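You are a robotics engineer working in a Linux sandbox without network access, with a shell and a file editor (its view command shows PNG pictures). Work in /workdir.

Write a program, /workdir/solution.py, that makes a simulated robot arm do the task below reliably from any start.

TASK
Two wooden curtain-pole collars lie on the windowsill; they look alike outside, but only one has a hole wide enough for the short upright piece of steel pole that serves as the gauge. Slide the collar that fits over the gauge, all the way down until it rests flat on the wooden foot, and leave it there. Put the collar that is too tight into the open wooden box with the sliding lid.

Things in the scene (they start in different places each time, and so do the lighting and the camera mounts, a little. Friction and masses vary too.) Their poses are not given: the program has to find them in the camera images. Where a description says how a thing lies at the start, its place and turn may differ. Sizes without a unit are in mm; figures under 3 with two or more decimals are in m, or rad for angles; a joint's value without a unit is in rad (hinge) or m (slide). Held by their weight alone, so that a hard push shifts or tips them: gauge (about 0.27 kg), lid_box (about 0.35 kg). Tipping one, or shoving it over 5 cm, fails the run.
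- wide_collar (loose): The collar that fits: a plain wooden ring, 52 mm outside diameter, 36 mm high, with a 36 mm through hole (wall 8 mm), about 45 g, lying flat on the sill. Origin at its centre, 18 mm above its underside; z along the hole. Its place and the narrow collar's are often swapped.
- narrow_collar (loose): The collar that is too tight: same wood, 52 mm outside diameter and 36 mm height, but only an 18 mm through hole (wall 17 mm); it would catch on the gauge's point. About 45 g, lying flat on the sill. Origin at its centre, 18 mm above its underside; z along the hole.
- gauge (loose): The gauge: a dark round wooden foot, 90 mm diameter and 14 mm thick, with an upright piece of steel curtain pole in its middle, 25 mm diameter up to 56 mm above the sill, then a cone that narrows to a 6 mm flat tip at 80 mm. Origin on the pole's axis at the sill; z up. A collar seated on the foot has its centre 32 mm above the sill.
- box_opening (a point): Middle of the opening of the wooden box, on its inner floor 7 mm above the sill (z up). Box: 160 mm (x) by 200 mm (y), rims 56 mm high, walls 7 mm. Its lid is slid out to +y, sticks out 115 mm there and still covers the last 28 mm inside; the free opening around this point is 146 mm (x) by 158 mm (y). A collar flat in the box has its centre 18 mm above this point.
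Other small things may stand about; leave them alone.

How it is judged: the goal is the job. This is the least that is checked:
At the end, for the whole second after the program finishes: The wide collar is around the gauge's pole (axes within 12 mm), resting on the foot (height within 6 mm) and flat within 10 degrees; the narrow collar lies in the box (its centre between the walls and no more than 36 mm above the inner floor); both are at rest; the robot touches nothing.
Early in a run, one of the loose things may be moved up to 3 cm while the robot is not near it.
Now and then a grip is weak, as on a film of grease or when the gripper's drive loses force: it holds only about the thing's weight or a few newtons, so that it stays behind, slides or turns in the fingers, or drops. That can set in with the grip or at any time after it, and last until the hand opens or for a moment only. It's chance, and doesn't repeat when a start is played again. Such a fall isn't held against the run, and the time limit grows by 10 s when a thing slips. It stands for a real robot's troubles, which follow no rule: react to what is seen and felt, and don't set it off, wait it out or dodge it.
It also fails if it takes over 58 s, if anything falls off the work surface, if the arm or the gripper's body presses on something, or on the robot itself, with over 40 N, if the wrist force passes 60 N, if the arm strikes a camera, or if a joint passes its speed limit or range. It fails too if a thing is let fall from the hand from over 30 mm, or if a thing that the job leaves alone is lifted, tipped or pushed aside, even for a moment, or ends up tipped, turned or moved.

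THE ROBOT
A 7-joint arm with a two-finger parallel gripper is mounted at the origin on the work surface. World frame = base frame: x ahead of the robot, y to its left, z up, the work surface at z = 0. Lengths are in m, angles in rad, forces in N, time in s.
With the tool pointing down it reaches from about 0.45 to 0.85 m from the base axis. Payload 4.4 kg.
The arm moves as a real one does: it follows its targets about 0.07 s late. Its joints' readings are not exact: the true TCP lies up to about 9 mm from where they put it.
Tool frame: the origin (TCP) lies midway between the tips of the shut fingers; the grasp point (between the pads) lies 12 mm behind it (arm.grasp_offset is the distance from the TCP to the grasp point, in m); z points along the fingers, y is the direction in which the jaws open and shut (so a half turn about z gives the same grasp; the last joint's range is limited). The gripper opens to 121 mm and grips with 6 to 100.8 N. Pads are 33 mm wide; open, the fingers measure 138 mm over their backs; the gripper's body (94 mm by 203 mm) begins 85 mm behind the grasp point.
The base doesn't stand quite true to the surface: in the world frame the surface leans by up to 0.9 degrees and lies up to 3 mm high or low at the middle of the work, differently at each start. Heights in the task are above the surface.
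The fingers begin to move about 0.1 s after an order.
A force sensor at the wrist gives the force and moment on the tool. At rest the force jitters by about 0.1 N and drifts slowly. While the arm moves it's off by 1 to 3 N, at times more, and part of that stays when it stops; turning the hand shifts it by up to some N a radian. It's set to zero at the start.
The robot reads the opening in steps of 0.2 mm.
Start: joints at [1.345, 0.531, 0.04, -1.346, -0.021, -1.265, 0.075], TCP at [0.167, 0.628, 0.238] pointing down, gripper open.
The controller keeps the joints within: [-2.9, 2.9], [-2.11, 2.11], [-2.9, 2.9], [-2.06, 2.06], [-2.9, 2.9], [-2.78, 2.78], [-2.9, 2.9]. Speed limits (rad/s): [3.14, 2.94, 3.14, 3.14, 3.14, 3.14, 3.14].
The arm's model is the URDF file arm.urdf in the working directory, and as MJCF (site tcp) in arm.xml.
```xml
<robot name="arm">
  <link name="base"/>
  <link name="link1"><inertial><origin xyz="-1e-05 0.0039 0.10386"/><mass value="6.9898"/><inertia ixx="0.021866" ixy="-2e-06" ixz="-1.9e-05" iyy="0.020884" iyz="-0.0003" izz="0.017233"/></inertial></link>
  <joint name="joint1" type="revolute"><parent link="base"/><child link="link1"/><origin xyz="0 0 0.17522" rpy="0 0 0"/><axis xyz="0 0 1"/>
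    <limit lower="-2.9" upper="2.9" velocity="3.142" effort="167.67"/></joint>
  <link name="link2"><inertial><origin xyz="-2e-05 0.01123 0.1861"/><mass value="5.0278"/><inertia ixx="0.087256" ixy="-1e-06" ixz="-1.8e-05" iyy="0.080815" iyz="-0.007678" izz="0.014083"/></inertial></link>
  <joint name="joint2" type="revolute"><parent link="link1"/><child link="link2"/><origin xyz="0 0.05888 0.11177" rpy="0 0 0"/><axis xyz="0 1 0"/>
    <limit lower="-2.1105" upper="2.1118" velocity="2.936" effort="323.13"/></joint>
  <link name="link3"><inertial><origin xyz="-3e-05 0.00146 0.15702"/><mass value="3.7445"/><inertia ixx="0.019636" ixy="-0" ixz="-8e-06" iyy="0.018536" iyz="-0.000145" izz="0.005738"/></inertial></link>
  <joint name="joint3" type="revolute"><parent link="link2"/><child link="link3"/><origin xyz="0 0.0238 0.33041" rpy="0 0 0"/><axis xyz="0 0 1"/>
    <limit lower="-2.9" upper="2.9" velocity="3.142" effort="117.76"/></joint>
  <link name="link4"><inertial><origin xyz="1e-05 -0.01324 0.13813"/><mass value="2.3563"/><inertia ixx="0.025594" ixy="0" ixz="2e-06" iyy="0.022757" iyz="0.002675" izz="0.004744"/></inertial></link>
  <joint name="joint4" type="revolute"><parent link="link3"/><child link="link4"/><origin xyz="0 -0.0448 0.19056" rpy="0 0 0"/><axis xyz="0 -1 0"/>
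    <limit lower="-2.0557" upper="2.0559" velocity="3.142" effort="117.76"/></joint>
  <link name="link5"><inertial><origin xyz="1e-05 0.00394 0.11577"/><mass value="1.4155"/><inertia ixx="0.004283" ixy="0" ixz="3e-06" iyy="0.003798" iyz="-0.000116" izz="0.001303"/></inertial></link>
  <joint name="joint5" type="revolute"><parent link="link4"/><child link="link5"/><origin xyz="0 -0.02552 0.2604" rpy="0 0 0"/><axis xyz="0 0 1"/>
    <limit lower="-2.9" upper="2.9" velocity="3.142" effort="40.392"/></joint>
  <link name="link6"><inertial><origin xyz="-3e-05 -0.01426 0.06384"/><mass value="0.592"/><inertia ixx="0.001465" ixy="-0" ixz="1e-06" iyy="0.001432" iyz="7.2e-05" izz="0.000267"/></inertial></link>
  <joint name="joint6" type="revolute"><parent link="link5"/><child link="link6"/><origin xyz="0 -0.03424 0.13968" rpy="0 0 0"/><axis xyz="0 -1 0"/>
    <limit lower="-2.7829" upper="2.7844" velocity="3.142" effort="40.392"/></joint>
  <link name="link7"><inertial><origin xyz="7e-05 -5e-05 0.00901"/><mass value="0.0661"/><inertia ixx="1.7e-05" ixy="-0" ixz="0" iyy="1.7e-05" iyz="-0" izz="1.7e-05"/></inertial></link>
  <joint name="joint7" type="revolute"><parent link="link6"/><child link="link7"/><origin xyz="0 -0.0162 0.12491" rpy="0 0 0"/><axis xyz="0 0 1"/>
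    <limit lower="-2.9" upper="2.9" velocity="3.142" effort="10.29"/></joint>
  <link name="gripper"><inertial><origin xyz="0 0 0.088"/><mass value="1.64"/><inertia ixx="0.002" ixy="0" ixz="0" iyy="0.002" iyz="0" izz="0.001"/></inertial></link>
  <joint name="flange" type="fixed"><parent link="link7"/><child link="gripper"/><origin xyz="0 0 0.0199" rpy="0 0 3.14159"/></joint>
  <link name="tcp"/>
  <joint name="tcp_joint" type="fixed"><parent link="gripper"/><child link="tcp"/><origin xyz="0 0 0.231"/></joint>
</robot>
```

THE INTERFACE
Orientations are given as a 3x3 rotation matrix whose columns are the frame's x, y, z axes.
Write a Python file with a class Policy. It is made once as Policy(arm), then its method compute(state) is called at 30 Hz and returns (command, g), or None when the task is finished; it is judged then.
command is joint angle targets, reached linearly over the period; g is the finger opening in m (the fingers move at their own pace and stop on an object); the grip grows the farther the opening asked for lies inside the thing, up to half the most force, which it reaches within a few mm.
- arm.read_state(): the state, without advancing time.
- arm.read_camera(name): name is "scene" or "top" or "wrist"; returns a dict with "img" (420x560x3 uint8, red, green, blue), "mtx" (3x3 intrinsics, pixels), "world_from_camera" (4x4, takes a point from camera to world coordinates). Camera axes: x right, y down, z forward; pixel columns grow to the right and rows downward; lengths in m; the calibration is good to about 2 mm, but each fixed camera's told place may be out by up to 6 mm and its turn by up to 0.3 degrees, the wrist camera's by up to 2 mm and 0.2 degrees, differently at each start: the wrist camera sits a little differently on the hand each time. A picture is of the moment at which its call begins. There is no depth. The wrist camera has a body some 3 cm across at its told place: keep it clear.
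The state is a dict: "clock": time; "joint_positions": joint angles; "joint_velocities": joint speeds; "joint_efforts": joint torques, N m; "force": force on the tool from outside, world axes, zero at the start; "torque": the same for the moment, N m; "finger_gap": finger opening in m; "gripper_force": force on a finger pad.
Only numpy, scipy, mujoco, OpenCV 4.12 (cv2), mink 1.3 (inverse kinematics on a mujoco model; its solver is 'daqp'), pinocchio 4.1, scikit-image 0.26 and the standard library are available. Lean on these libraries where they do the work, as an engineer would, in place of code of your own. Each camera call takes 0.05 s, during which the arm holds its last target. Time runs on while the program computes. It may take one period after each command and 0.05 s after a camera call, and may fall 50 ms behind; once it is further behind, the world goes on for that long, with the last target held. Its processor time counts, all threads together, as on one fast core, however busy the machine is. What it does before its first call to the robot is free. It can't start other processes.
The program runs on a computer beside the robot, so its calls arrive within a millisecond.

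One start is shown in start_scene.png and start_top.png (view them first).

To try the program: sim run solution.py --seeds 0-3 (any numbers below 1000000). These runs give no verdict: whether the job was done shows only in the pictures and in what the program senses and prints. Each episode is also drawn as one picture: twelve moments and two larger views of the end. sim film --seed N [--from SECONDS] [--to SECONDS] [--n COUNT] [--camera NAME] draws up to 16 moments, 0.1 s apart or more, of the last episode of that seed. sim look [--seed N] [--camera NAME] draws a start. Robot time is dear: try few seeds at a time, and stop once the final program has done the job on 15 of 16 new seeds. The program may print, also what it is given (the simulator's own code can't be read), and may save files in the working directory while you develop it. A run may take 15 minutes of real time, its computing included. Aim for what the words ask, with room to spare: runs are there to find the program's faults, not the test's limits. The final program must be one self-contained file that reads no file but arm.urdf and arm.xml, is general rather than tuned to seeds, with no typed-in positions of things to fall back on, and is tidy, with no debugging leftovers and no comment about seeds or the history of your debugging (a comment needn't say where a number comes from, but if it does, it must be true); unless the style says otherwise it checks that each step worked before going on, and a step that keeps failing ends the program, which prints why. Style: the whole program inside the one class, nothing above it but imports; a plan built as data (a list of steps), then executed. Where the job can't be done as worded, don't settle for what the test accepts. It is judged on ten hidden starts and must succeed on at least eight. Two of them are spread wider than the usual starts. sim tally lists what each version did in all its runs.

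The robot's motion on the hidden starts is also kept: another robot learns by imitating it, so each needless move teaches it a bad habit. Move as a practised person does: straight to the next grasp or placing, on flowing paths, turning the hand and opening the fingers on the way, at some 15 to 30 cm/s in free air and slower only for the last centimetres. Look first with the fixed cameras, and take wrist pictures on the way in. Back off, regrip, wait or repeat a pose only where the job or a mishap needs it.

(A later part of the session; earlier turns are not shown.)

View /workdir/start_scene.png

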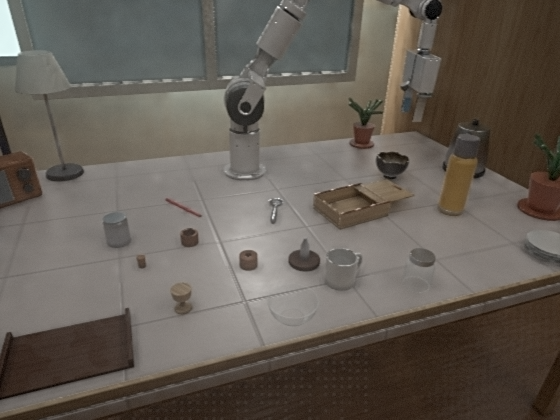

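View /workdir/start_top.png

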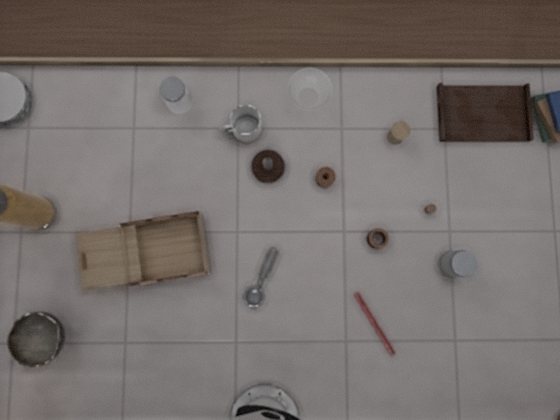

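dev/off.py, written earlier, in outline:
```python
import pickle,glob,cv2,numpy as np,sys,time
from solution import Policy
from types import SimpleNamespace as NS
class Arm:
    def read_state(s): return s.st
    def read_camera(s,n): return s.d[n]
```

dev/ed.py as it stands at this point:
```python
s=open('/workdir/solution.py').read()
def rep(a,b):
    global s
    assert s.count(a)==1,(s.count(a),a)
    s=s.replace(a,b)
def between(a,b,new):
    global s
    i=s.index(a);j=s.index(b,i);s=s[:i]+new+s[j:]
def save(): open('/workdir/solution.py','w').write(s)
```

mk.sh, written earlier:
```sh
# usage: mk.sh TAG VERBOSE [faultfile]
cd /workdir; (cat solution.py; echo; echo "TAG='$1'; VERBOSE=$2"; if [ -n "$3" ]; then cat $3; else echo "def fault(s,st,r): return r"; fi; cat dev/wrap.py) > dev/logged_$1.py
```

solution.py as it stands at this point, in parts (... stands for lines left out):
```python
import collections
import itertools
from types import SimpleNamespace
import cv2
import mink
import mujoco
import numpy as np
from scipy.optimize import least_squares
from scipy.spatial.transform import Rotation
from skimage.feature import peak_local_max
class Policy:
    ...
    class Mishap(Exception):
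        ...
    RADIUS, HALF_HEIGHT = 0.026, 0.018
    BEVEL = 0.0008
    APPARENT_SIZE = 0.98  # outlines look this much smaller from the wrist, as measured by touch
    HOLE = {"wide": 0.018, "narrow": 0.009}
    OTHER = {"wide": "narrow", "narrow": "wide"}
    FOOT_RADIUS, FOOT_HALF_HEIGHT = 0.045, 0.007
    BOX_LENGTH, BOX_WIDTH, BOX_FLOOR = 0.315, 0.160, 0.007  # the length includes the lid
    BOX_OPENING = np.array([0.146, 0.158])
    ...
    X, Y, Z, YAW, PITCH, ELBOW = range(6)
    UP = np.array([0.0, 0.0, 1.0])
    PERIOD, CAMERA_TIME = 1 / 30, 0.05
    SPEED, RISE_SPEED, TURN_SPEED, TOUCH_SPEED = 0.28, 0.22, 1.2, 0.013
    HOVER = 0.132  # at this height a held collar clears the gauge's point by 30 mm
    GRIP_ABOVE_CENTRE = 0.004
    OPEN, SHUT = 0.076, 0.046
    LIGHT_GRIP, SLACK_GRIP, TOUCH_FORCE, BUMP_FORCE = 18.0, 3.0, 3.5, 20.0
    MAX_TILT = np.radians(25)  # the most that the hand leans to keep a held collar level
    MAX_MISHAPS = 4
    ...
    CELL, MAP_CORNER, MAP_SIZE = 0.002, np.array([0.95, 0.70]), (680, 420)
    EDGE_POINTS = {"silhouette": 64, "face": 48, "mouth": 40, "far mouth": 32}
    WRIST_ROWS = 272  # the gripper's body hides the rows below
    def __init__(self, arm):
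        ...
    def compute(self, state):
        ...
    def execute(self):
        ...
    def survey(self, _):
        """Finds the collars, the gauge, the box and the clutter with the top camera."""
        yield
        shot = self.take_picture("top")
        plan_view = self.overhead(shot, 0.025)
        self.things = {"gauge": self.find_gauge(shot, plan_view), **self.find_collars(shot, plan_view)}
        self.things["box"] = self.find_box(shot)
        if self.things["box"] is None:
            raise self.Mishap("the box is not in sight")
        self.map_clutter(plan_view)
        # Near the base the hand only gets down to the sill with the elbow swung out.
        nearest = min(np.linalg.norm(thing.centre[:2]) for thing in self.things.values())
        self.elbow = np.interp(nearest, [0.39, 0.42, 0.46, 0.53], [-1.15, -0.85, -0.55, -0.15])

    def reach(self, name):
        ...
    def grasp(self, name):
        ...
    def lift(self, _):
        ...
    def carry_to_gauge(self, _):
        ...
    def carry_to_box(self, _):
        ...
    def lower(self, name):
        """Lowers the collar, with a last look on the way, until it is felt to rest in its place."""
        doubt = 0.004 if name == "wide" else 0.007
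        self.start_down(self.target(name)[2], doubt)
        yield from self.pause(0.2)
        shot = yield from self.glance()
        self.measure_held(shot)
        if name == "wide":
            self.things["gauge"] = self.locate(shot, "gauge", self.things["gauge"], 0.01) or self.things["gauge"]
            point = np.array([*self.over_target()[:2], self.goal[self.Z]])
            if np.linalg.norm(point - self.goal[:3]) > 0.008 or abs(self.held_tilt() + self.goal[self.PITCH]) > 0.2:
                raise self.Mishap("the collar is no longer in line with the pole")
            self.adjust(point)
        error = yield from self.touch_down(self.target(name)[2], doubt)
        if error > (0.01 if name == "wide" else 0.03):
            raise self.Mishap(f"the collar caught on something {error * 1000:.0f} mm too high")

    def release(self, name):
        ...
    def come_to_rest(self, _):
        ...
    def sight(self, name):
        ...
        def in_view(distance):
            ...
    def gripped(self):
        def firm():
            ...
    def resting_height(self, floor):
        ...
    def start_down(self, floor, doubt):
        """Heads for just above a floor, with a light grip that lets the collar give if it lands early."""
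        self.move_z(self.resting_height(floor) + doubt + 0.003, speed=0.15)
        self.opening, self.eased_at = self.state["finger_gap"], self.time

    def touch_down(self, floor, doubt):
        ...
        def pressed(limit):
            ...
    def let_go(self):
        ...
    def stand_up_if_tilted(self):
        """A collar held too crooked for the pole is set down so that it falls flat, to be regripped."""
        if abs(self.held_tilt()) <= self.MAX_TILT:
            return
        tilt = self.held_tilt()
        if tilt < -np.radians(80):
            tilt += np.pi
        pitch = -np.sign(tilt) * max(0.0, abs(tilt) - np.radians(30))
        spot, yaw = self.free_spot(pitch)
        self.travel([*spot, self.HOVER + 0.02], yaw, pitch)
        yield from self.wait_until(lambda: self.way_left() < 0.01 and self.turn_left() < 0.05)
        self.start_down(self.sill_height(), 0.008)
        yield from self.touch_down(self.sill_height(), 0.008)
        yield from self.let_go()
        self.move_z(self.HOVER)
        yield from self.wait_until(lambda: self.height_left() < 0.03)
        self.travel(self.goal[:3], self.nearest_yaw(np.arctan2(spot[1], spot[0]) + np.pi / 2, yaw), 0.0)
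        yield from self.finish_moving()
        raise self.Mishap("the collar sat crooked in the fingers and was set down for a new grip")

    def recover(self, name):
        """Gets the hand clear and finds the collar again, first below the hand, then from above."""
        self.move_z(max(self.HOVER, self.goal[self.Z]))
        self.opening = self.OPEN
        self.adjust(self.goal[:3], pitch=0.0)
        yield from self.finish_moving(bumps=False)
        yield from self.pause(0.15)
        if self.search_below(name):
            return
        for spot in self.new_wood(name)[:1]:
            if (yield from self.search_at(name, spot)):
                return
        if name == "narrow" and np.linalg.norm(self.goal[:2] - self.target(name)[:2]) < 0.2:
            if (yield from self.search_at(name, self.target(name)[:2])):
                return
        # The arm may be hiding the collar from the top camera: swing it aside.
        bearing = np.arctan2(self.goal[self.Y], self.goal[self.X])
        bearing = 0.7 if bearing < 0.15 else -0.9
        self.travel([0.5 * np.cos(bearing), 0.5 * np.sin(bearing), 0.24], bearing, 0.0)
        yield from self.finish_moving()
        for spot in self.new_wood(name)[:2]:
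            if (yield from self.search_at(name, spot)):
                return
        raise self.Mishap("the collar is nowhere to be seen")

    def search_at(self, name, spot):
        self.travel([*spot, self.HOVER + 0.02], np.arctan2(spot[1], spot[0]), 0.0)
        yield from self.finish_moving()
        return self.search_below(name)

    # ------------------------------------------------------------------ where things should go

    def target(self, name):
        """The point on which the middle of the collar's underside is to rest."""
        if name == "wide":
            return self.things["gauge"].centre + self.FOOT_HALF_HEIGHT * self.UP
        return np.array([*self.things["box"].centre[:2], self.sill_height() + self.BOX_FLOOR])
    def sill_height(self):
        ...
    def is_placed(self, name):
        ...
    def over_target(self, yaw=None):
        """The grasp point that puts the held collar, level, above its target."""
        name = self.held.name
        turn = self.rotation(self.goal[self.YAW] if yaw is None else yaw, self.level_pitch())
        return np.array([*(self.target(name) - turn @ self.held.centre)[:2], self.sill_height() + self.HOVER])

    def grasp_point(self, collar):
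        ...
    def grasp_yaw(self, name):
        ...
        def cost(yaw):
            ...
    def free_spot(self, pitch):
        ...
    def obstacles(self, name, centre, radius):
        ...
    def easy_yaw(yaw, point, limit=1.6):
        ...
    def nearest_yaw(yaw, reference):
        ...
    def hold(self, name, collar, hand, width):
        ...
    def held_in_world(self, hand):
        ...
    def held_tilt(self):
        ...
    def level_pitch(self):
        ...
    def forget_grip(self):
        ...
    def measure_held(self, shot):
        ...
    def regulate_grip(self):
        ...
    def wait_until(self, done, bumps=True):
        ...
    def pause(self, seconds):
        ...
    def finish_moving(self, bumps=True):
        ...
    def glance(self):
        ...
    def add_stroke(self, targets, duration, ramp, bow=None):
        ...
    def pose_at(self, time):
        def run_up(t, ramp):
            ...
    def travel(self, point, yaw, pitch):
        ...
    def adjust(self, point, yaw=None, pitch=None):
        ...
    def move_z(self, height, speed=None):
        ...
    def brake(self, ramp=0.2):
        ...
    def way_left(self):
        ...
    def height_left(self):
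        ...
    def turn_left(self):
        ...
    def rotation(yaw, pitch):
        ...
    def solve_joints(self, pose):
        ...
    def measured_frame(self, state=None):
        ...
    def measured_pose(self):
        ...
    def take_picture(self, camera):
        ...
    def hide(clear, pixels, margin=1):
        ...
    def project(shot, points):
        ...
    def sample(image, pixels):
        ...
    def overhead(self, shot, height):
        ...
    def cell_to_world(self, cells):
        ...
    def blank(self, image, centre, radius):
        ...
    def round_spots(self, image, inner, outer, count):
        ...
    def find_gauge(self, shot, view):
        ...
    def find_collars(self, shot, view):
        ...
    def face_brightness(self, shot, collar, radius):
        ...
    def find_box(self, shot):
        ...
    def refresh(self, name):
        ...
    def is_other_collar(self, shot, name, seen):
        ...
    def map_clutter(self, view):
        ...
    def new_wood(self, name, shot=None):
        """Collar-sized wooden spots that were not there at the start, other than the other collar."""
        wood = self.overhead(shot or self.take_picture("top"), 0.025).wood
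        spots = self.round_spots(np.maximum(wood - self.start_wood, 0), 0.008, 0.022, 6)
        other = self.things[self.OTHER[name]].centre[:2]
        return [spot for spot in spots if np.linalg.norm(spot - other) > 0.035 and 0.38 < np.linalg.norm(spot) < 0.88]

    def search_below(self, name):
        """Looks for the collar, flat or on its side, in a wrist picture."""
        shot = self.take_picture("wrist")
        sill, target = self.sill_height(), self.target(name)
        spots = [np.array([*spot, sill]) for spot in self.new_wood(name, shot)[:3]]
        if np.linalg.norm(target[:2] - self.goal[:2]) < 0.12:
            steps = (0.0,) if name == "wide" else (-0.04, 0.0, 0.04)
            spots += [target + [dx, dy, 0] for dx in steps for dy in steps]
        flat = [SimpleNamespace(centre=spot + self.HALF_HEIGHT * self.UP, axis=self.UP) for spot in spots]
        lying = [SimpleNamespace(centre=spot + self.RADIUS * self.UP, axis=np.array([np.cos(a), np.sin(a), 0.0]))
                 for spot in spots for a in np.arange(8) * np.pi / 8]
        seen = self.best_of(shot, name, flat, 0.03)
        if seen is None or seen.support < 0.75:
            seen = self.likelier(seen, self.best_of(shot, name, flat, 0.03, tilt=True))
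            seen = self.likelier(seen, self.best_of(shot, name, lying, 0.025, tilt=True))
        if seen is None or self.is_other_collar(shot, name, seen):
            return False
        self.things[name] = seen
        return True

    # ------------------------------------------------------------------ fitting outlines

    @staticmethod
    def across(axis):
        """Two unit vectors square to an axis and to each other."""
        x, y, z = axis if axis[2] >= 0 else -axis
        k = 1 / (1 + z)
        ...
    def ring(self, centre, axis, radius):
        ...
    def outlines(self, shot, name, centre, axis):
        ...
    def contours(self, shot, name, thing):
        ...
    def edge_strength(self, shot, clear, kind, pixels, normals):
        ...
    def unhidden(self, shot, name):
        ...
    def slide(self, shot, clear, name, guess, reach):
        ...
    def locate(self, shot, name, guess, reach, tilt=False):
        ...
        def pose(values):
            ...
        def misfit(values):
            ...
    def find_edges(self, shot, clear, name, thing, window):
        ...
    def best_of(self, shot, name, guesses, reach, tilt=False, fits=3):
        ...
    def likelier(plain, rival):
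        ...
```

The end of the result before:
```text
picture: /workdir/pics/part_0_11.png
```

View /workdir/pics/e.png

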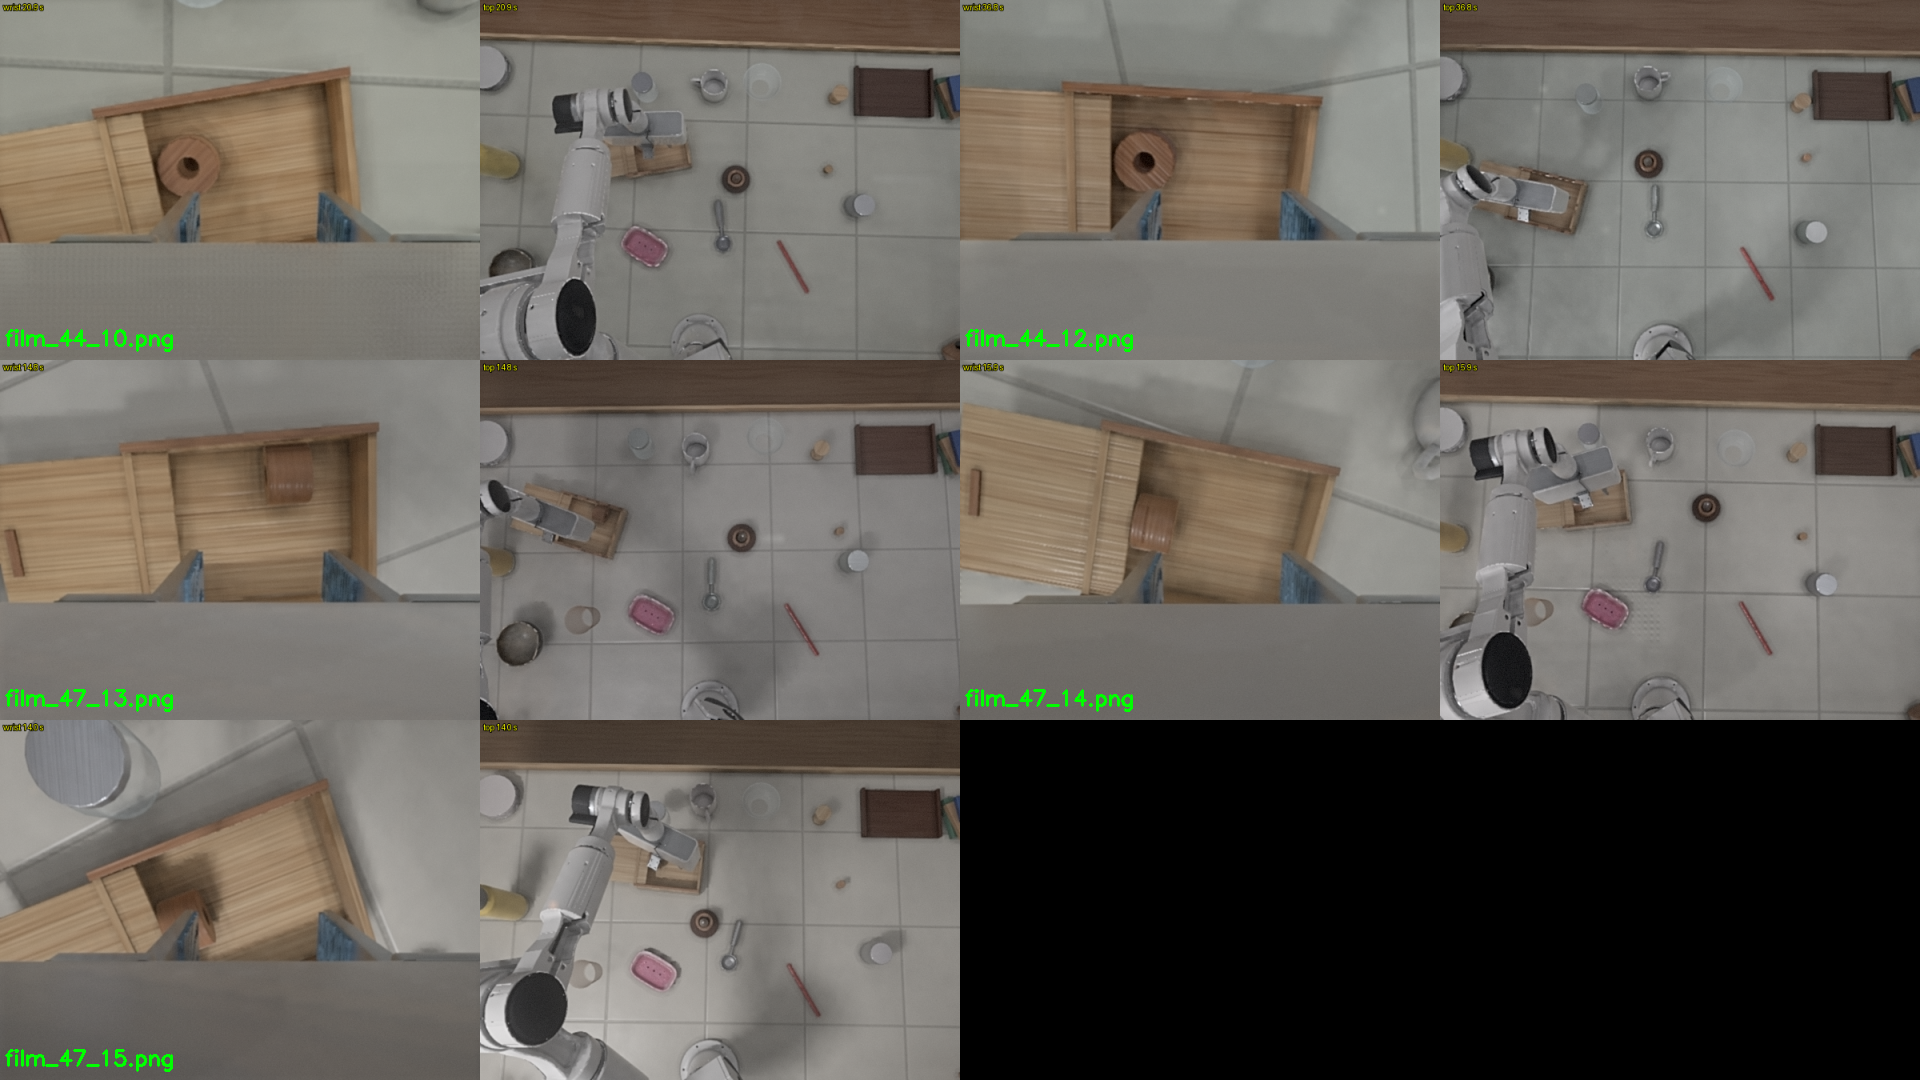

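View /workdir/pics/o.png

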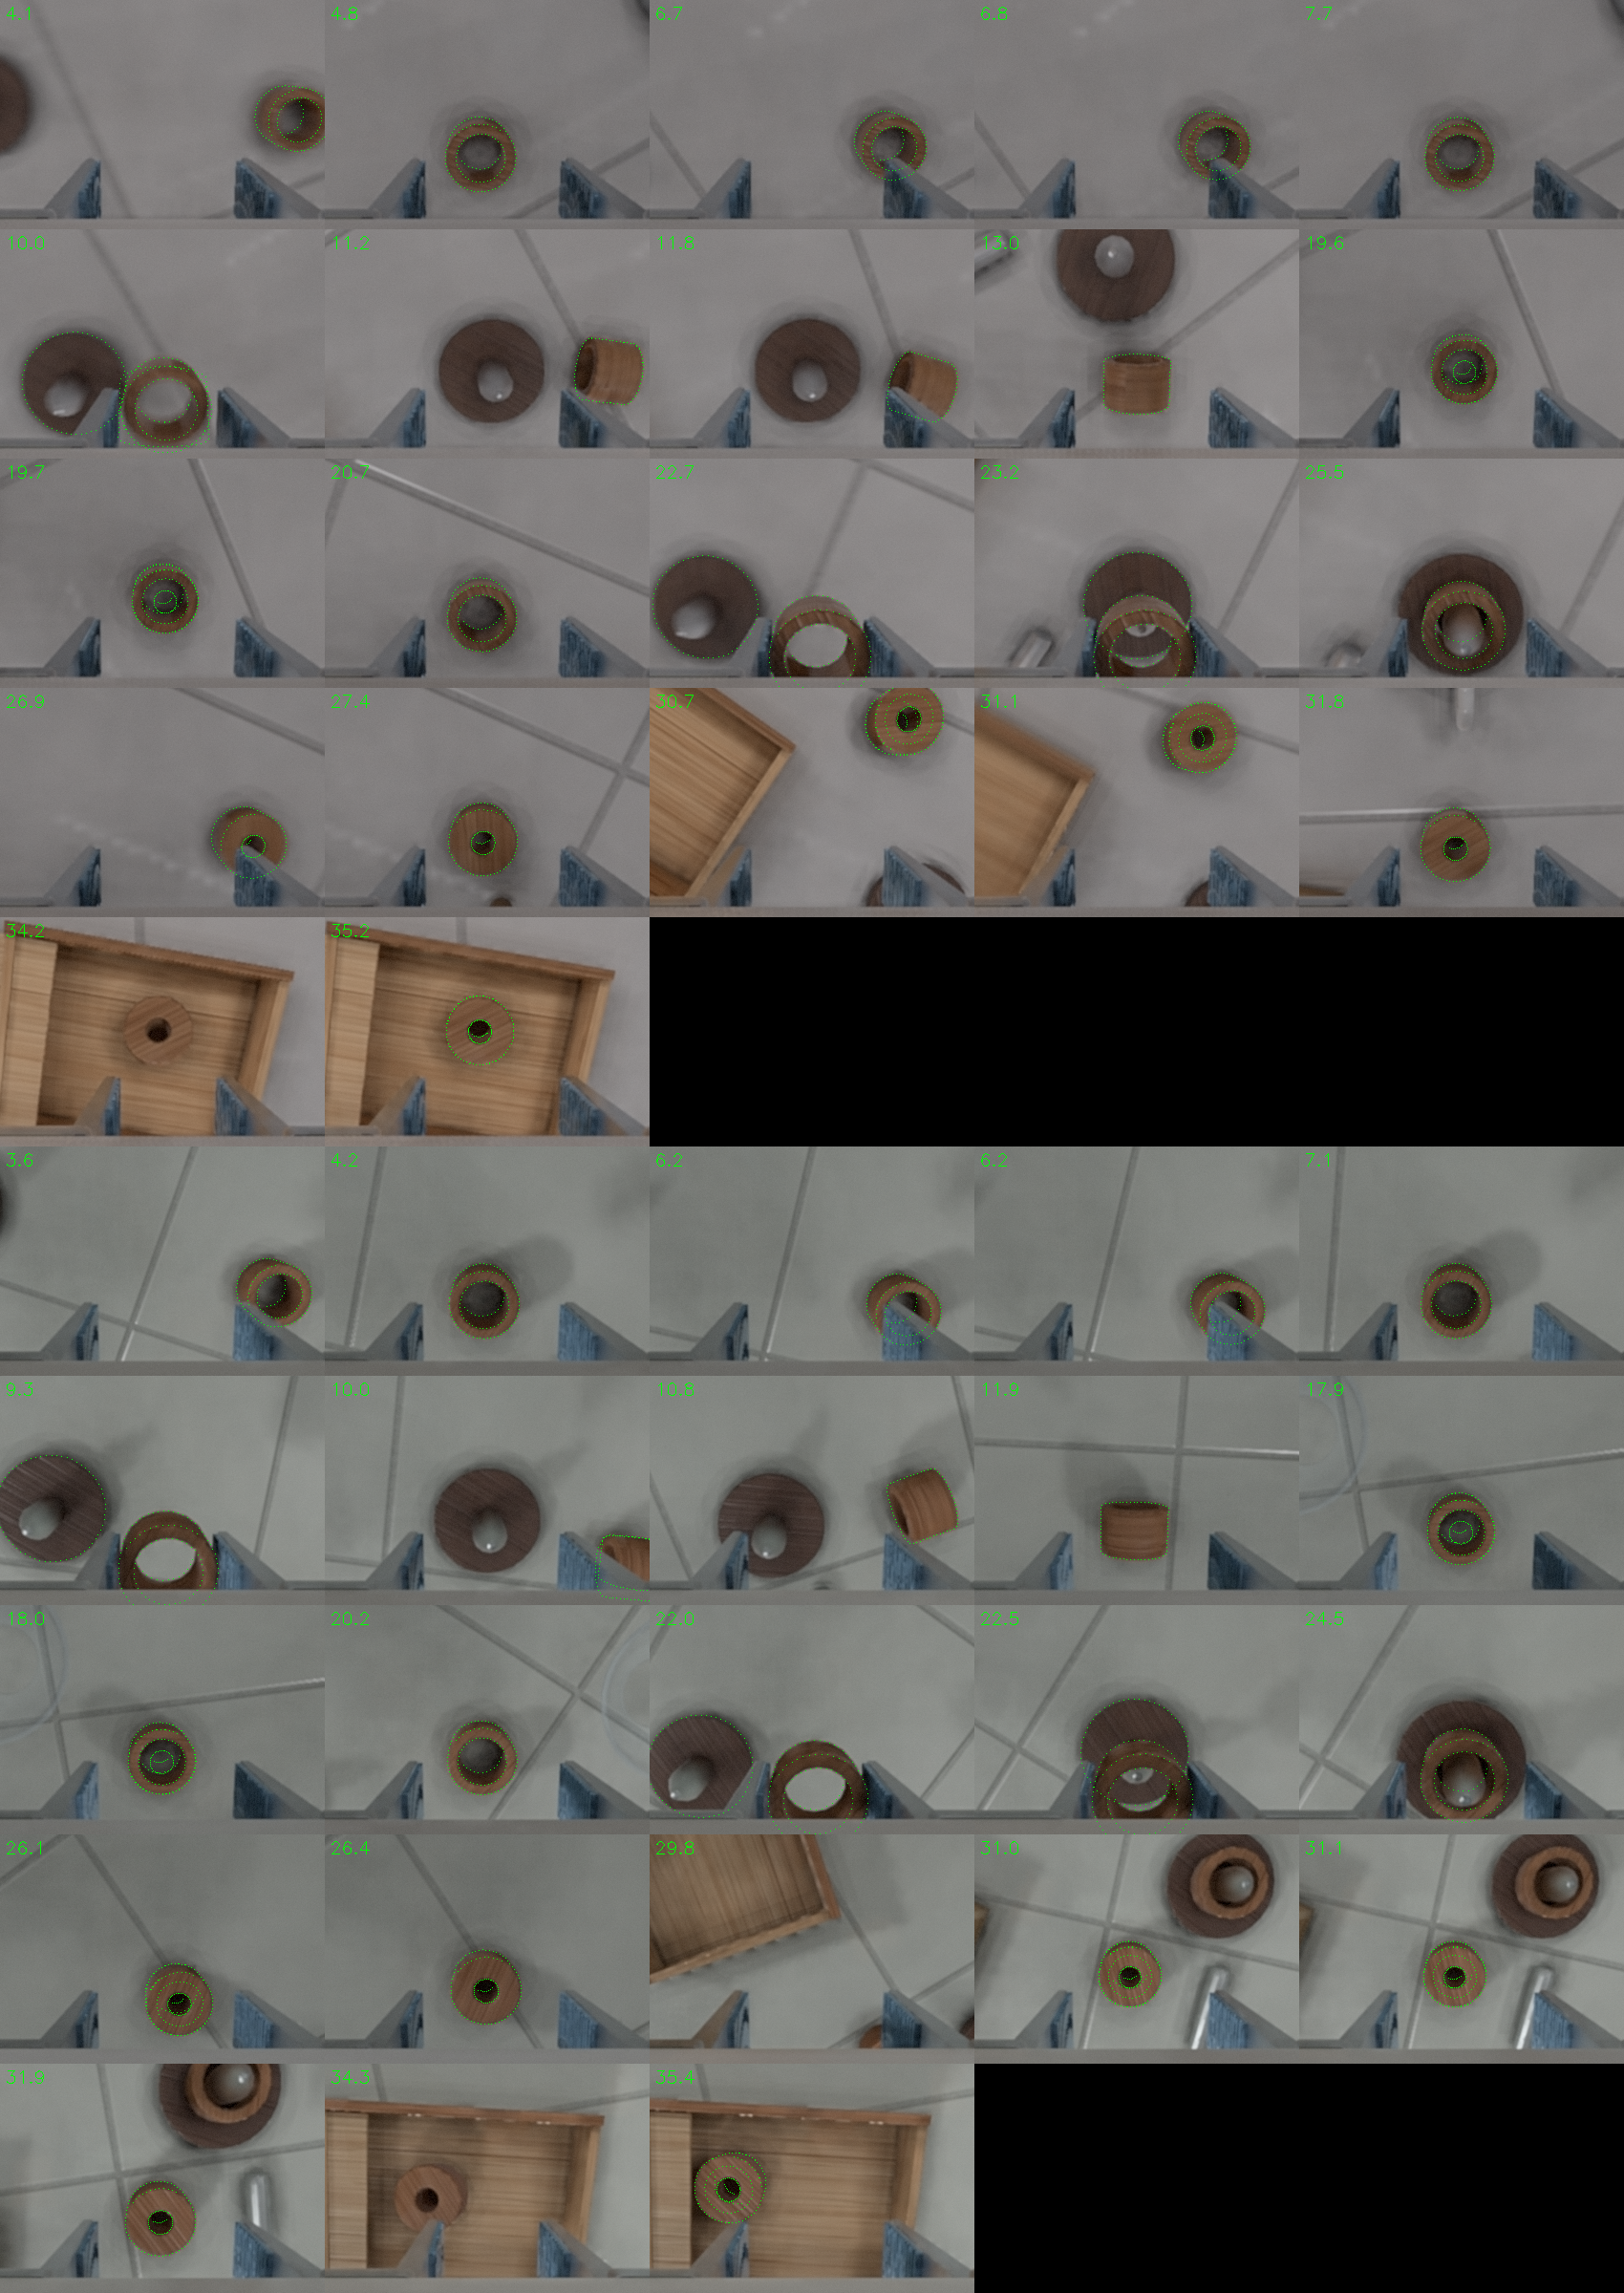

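```bash
cd /workdir; cat > dev/chk.py <<'E'
from off import *
for fn in sorted(glob.glob('data/[bcd]_*')):
    log,shots=pickle.load(open(fn,'rb'))
    seg=[];cur=[]
    for s,r,p,m in log:
        if .0485<r[1]<.0535: cur.append(s['gripper_force'])
        elif cur: seg.append(round(min(cur),1));cur=[]
    a=Arm();a.d={'top':shots[0]};a.st=shots[0]['state'];p=Policy(a);p.state=a.st;p.goal=p.measured_pose();list(p.survey(None))
    s=[s for s in shots if s['name']=='wrist'][-1];a.d={'wrist':s};p.state=a.st=s['state'];shot=p.take_picture('wrist')
    true=max([t for n,t,g in s['fits'] if t and n=='narrow'],key=lambda t:t['support'])
    t=p.target('narrow');t[2]=true['centre'][2]-(.018 if abs(true['axis'][2])>.7 else .026);fl=[];ly=[]
    for dx in(-.04,0,.04):
      for dy in(-.04,0,.04):
        for out,gs in((fl,[NS(centre=t+[dx,dy,.018],axis=p.UP)]),(ly,[NS(centre=t+[dx,dy,.026],axis=np.array([np.cos(x),np.sin(x),0])) for x in np.arange(8)*np.pi/8])):
            r=p.best_of(shot,'narrow',gs,.025,True)
            if r and np.linalg.norm((r.centre-true['centre'])[:2])>.03: out.append(round(float(r.support),2))
    print(fn,'min light',seg,'true %.2f az %.2f'%(true['support'],true['axis'][2]),'false flat',fl,'lying',ly)
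E
OMP_NUM_THREADS=1 python3 dev/chk.py
```

View /workdir/pics/part_0_11.png

```text
data/b_10243.pkl min light [9.2, 17.3] true 0.50 az 1.00 false flat [] lying []
data/b_197.pkl min light [18.1, 18.0] true 0.64 az 1.00 false flat [] lying []
data/b_55895.pkl min light [0.9, 18.0] true 0.84 az 1.00 false flat [] lying [0.65]
data/b_69942.pkl min light [18.1, 18.0] true 0.81 az 1.00 false flat [] lying [0.52]
data/b_77291.pkl min light [18.0, 13.2] true 0.74 az 1.00 false flat [] lying []
data/b_89235.pkl min light [15.8, 15.1] true 0.88 az 1.00 false flat [] lying [0.88]
data/c_27569.pkl min light [18.1, 0.0] true 0.83 az 1.00 false flat [] lying []
data/c_44701.pkl min light [0.0, 18.0, 18.0, 0.0] true 0.95 az 1.00 false flat [] lying []
data/c_95307.pkl min light [0.0, 18.0, 18.1, 0.0] true 0.76 az 1.00 false flat [] lying []
data/d_5697.pkl min light [0.0] true 0.83 az 0.01 false flat [] lying [0.45]
data/d_60211.pkl min light [0.0] true 0.88 az 0.01 false flat [] lying [0.58]
data/d_97452.pkl min light [0.0] true 0.76 az -0.01 false flat [] lying [0.48]
```

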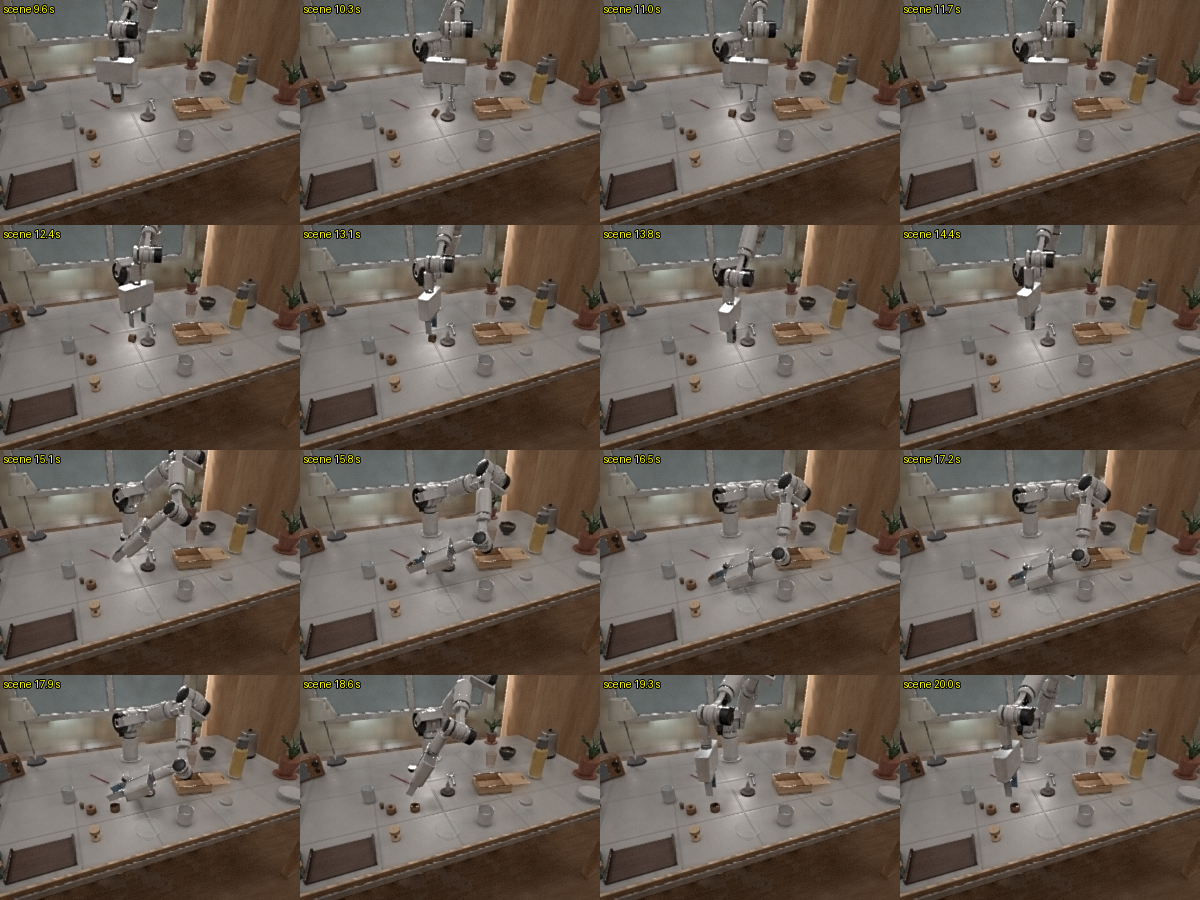

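```bash
cd /workdir/dev; python3 - <<'E'
from ed import *
rep('''        yield
        shot = self.take_picture("top")
        plan_view''','''        shot = self.take_picture("top")
        plan_view''')
rep('''[-1.15, -0.85, -0.55, -0.15])
''','''[-1.15, -0.85, -0.55, -0.15])
        yield
''')
rep('[:2], self.sill_height() + self.HOVER])','[:2], self.HOVER])')
rep('''        doubt = 0.004 if name == "wide" else 0.007
''','''        doubt = 0.007
''')
rep('''            self.things["gauge"] = self.locate(shot, "gauge", self.things["gauge"], 0.01) or self.things["gauge"]
''','''            gauge = self.locate(shot, "gauge", self.things["gauge"], 0.01)
            if gauge is not None:
                self.things["gauge"], doubt = gauge, 0.004
''')
rep('''        self.opening, self.eased_at = self.state["finger_gap"], self.time
''','''        if self.state["gripper_force"] > 2 * self.LIGHT_GRIP:
            self.opening, self.eased_at = self.state["finger_gap"], self.time
''')
rep('self.nearest_yaw(np.arctan2(spot[1], spot[0]) + np.pi / 2, yaw), 0.0)','self.easy_yaw(yaw, spot, 0.6), 0.0)')
between('        yield from self.pause(0.15)\n        if self.search_below','    # ------------------------------------------------------------------ where things','''        if (yield from self.search_below(name)):
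            return
        spots = self.new_wood(name)[:1]
        box = self.target("narrow")[:2]
        if name == "narrow" and np.linalg.norm(self.goal[:2] - box) < 0.2:
            spots.append(box * (1 - 0.035 / np.linalg.norm(box)))  # from here the whole opening is in view
        if (yield from self.search_at(name, spots)):
            return
        # The arm may be hiding the collar from the top camera: swing it aside.
        bearing = 0.7 if np.arctan2(self.goal[self.Y], self.goal[self.X]) < 0.15 else -0.9
        self.travel([0.5 * np.cos(bearing), 0.5 * np.sin(bearing), 0.24], bearing, 0.0)
        yield from self.finish_moving()
        if not (yield from self.search_at(name, self.new_wood(name)[:2])):
            raise self.Mishap("the collar is nowhere to be seen")

    def search_at(self, name, spots):
        for spot in spots:
            self.travel([*spot, self.HOVER + 0.02], np.arctan2(spot[1], spot[0]), 0.0)
            yield from self.finish_moving()
            if (yield from self.search_below(name)):
                return True
        return False

    def search_below(self, name):
        """Looks for the collar under the hand and, if it is still rolling, watches until it stops."""
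        before = None
        for _ in range(8):
            yield from self.pause(0.15)
            shot = self.take_picture("wrist")
            seen = before and self.locate(shot, name, before, 0.003)
            if seen and np.linalg.norm((seen.centre - before.centre)[:2]) < 0.0015:
                break
            before = self.find_fallen(shot, name)
            if before is None:
                return False
            self.things[name] = before
        return True

''')
rep('''    def search_below(self, name):
        """Looks for the collar, flat or on its side, in a wrist picture."""
        shot = self.take_picture("wrist")
''','''    def find_fallen(self, shot, name):
        """The collar in a wrist picture, whether flat, leaning or on its side, or None."""
''')
between('            seen = self.likelier(seen, self.best_of(shot, name, lying','    # ------------------------------------------------------------------ fitting','''            on_side = self.best_of(shot, name, lying, 0.025, tilt=True)
            if on_side is not None and on_side.support > 0.7 and self.has_collar_colour(shot, on_side):
                seen = self.likelier(seen, on_side)
        return None if seen is None or self.is_other_collar(shot, name, seen) else seen

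    def has_collar_colour(self, shot, thing):
        """Whether the middle of a thing is of the collars' red wood, not the box's yellow wood."""
        pixels = self.project(shot, self.ring(thing.centre, self.UP, 0.012))[None]
        red, green, blue = np.log(self.sample(shot.rgb, pixels)[0].T)
        return np.mean((red - green > 0.1) & (red - green > 0.85 * (green - blue))) > 0.5

''')
save()
E
cd ..; cat > dev/col.py <<'E'
from off import *
for fn in sorted(glob.glob('data/[abcd]_*')):
    log,shots=pickle.load(open(fn,'rb'));o=[]
    for s in shots:
        if s['name']!='wrist':continue
        a=Arm();p=Policy(a);a.d={'wrist':s};p.state=a.st=s['state'];shot=p.take_picture('wrist')
        f=[t for n,t,g in s['fits'] if t and abs(t['axis'][2])<.3 and t['support']>.7]
        def ratio(c,r):
            R,G,B=np.log(p.sample(shot.rgb,p.project(shot,p.ring(c,p.UP,r))[None])[0].T);return '%.2f/%.2f'%(np.median(R-G),np.median((R-G)/(G-B)))
        if f:o.append('lying '+ratio(f[0]['centre'],.012)+str(p.has_collar_colour(shot,NS(**f[0]))))
    t=[t for n,t,g in s['fits'] if t and n=='narrow'][0]
    print(fn,o,'face',ratio(t['centre']+[0,0,.018],.018),'floor',ratio(t['centre']-[0,0,.018],.045))
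E
python3 dev/col.py
cat > dev/f3.py <<'E'
def fault(s,st,r): return r
Plain=Policy
class Policy(Plain):
    def grasp_point(s,c): return Plain.grasp_point(s,c)+[0,0,0 if getattr(s,'did',0) else HIGH]
    def grasp(s,name):
        first=not getattr(s,'did',0)
        if first: s.adjust(s.goal[:3],pitch=TILT); yield from s.finish_moving()
        yield from Plain.grasp(s,name)
        if first:
            print('   true hold',s.held.centre,s.held.axis); s.did=1
            s.held.centre=np.array([0,0,.004]); s.held.axis=np.array([0,0,-1.])
            s.things['gauge'].centre=s.things['gauge'].centre+SHIFT*s.rotation(s.goal[3],0)[:,0]
E
(echo "HIGH=0.013;TILT=0.0;SHIFT=0.03"; cat dev/f3.py) > dev/f3a.py; (echo "HIGH=0.004;TILT=0.3;SHIFT=0"; cat dev/f3.py) > dev/f3b.py; (echo "HIGH=0.006;TILT=-0.5;SHIFT=0"; cat dev/f3.py) > dev/f3c.py
sh dev/mk.sh e 1 dev/f3a.py; sh dev/mk.sh f 1 dev/f3b.py; sh dev/mk.sh g 1 dev/f3c.py; for x in "e 16" "f 17" "g 19"; do set -- $x; sim run dev/logged_$1.py --seeds $2 | grep -v ' narrow (' ; done
```

```text
data/a_28614.pkl [] face 0.25/1.38 floor 0.19/0.77
data/a_3433.pkl [] face 0.28/1.18 floor 0.21/1.01
data/a_53600.pkl [] face 0.29/1.43 floor 0.16/0.75
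data/a_57550.pkl [] face 0.27/0.99 floor 0.17/0.74
data/b_10243.pkl [] face 0.27/1.49 floor 0.22/1.25
data/b_197.pkl [] face 0.27/1.31 floor 0.21/0.84
data/b_55895.pkl [] face 0.27/1.18 floor 0.19/1.11
data/b_69942.pkl [] face 0.22/1.18 floor 0.15/0.82
data/b_77291.pkl [] face 0.27/1.31 floor 0.19/0.77
data/b_89235.pkl [] face 0.25/1.35 floor 0.16/0.80
data/c_27569.pkl [] face 0.30/1.55 floor 0.21/0.93
data/c_44701.pkl ['lying 0.21/1.24True', 'lying 0.35/1.34True', 'lying 0.34/1.33True'] face 0.31/1.58 floor 0.21/1.09
data/c_95307.pkl ['lying 0.29/1.08True', 'lying 0.29/1.07True', 'lying 0.29/1.06True'] face 0.30/0.96 floor 0.24/0.80
data/d_5697.pkl ['lying 0.16/1.09True'] face 0.24/1.06 floor 0.15/0.74
data/d_60211.pkl ['lying 0.27/1.26True'] face 0.29/1.18 floor 0.19/0.83
data/d_97452.pkl ['lying 0.25/1.36True'] face 0.26/1.19 floor 0.16/0.85
seed 16: ran (18.66 s, 0.07 s of it while the program computed)
  peaks (forces smoothed over 0.04 s; joint_speed as a share of its limit): {'wrist_N': 18.76, 'joint_speed': 0.32}
  printed:
       4.56 wide (array([ 0.3626, -0.2731,  0.0281]), 0.93, '')
       5.41 wide (array([ 0.362 , -0.2739,  0.0277]), 0.93, '')
       true hold [-0.0001  0.      0.0175] [ 0.0009 -0.0006 -1.    ]
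       8.04 wide (array([-0.0001,  0.0002,  0.016 ]), 0.81, '')
       8.04 gauge (array([ 0.6068,  0.0851, -0.001 ]), 0.84, '')
       8.72 wide (array([0.0003, 0.0002, 0.0151]), 0.77, '')
       8.72 gauge (array([0.6037, 0.0778, 0.0119]), 0.76, '')
       9.61 touch err 4.9 mm F 7.9 grip 18.5 [0.0003 0.0002 0.016 ] floor 0.0189
       10.19 wide (array([0.6036, 0.0779, 0.0395]), 0.78, '')
       11.18 wide (array([ 0.6013, -0.1816,  0.027 ]), 0.5, '')
       16.38 touch err 2.2 mm F 18.6 grip 18.3 [-0.0008  0.0007  0.0044] floor 0.0119
    Done at 17.4 s: the wide collar is on the gauge, the narrow one in the box.
        /workdir/data/e_2930.pkl
seed 16 drawn, picture: /workdir/pics/film_48_16.png
1 run
seed 17: ran (19.39 s, 0.07 s of it while the program computed)
  peaks (forces smoothed over 0.04 s; joint_speed as a share of its limit): {'wrist_N': 22.48, 'joint_speed': 0.6}
  printed:
       4.22 wide (array([ 0.3909, -0.3881,  0.0228]), 0.81, '')
       5.31 wide (array([ 0.3898, -0.3877,  0.0193]), 0.85, '')
       true hold [-0.0037  0.      0.0082] [ 0.2969 -0.0011 -0.9549]
       8.11 wide None
       8.11 wide (array([-0.0029,  0.0004,  0.007 ]), 0.84, array([ 0.0576, -0.2788,  0.9586]))
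       8.11 wide (array([-0.003 ,  0.0004,  0.0073]), 0.82, array([ 0.0568, -0.2787,  0.9587]))
       8.11 wide (array([-0.0031,  0.0005,  0.0078]), 0.86, array([ 0.0552, -0.2811,  0.9581]))
       8.11 gauge (array([ 0.6521, -0.0806,  0.0159]), 1.0, '')
       8.76 wide (array([-0.0032,  0.0012,  0.0111]), 0.58, '')
       8.76 gauge None
       10.61 touch err -5.6 mm F 6.5 grip 18.2 [-0.0032  0.0012  0.0111] floor 0.0229
       11.22 wide (array([ 0.6528, -0.0801,  0.0389]), 0.79, '')
       11.78 wide (array([ 0.6287, -0.2246,  0.0233]), 0.54, '')
       17.11 touch err 0.4 mm F 23.8 grip 18.2 [0.0004 0.001  0.0042] floor 0.0159
    Done at 18.1 s: the wide collar is on the gauge, the narrow one in the box.
        /workdir/data/f_44818.pkl
seed 17 drawn, picture: /workdir/pics/film_49_17.png
1 run
seed 19: ran (28.41 s, 0.16 s of it while the program computed)
  peaks (forces smoothed over 0.04 s; joint_speed as a share of its limit): {'wrist_N': 6.37, 'joint_speed': 0.48}
  printed:
       3.92 wide (array([ 0.4725, -0.3374,  0.0185]), 0.76, '')
       5.21 wide (array([ 0.4719, -0.3347,  0.0156]), 0.78, '')
       true hold [0.0051 0.     0.009 ] [-0.4793 -0.     -0.8777]
       6.17 weak grip 22.7 N
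       8.07 wide None
       8.07 wide None
       8.07 wide None
       8.07 wide (array([0.0033, 0.0011, 0.0154]), 0.57, array([-0.6354,  0.1834,  0.7501]))
       8.07 gauge (array([0.5677, 0.1245, 0.0115]), 0.89, '')
    12.6 s, carry_to_gauge wide: nothing was felt under the collar
    16.6 s, carry_to_gauge wide: nothing was felt under the collar
    20.0 s, carry_to_gauge wide: nothing was felt under the collar
    23.5 s, carry_to_gauge wide: nothing was felt under the collar
    26.9 s, carry_to_gauge wide: nothing was felt under the collar
    Giving up: the step keeps failing.
        /workdir/data/g_99700.pkl
seed 19 drawn, picture: /workdir/pics/film_50_19.png
1 run
```

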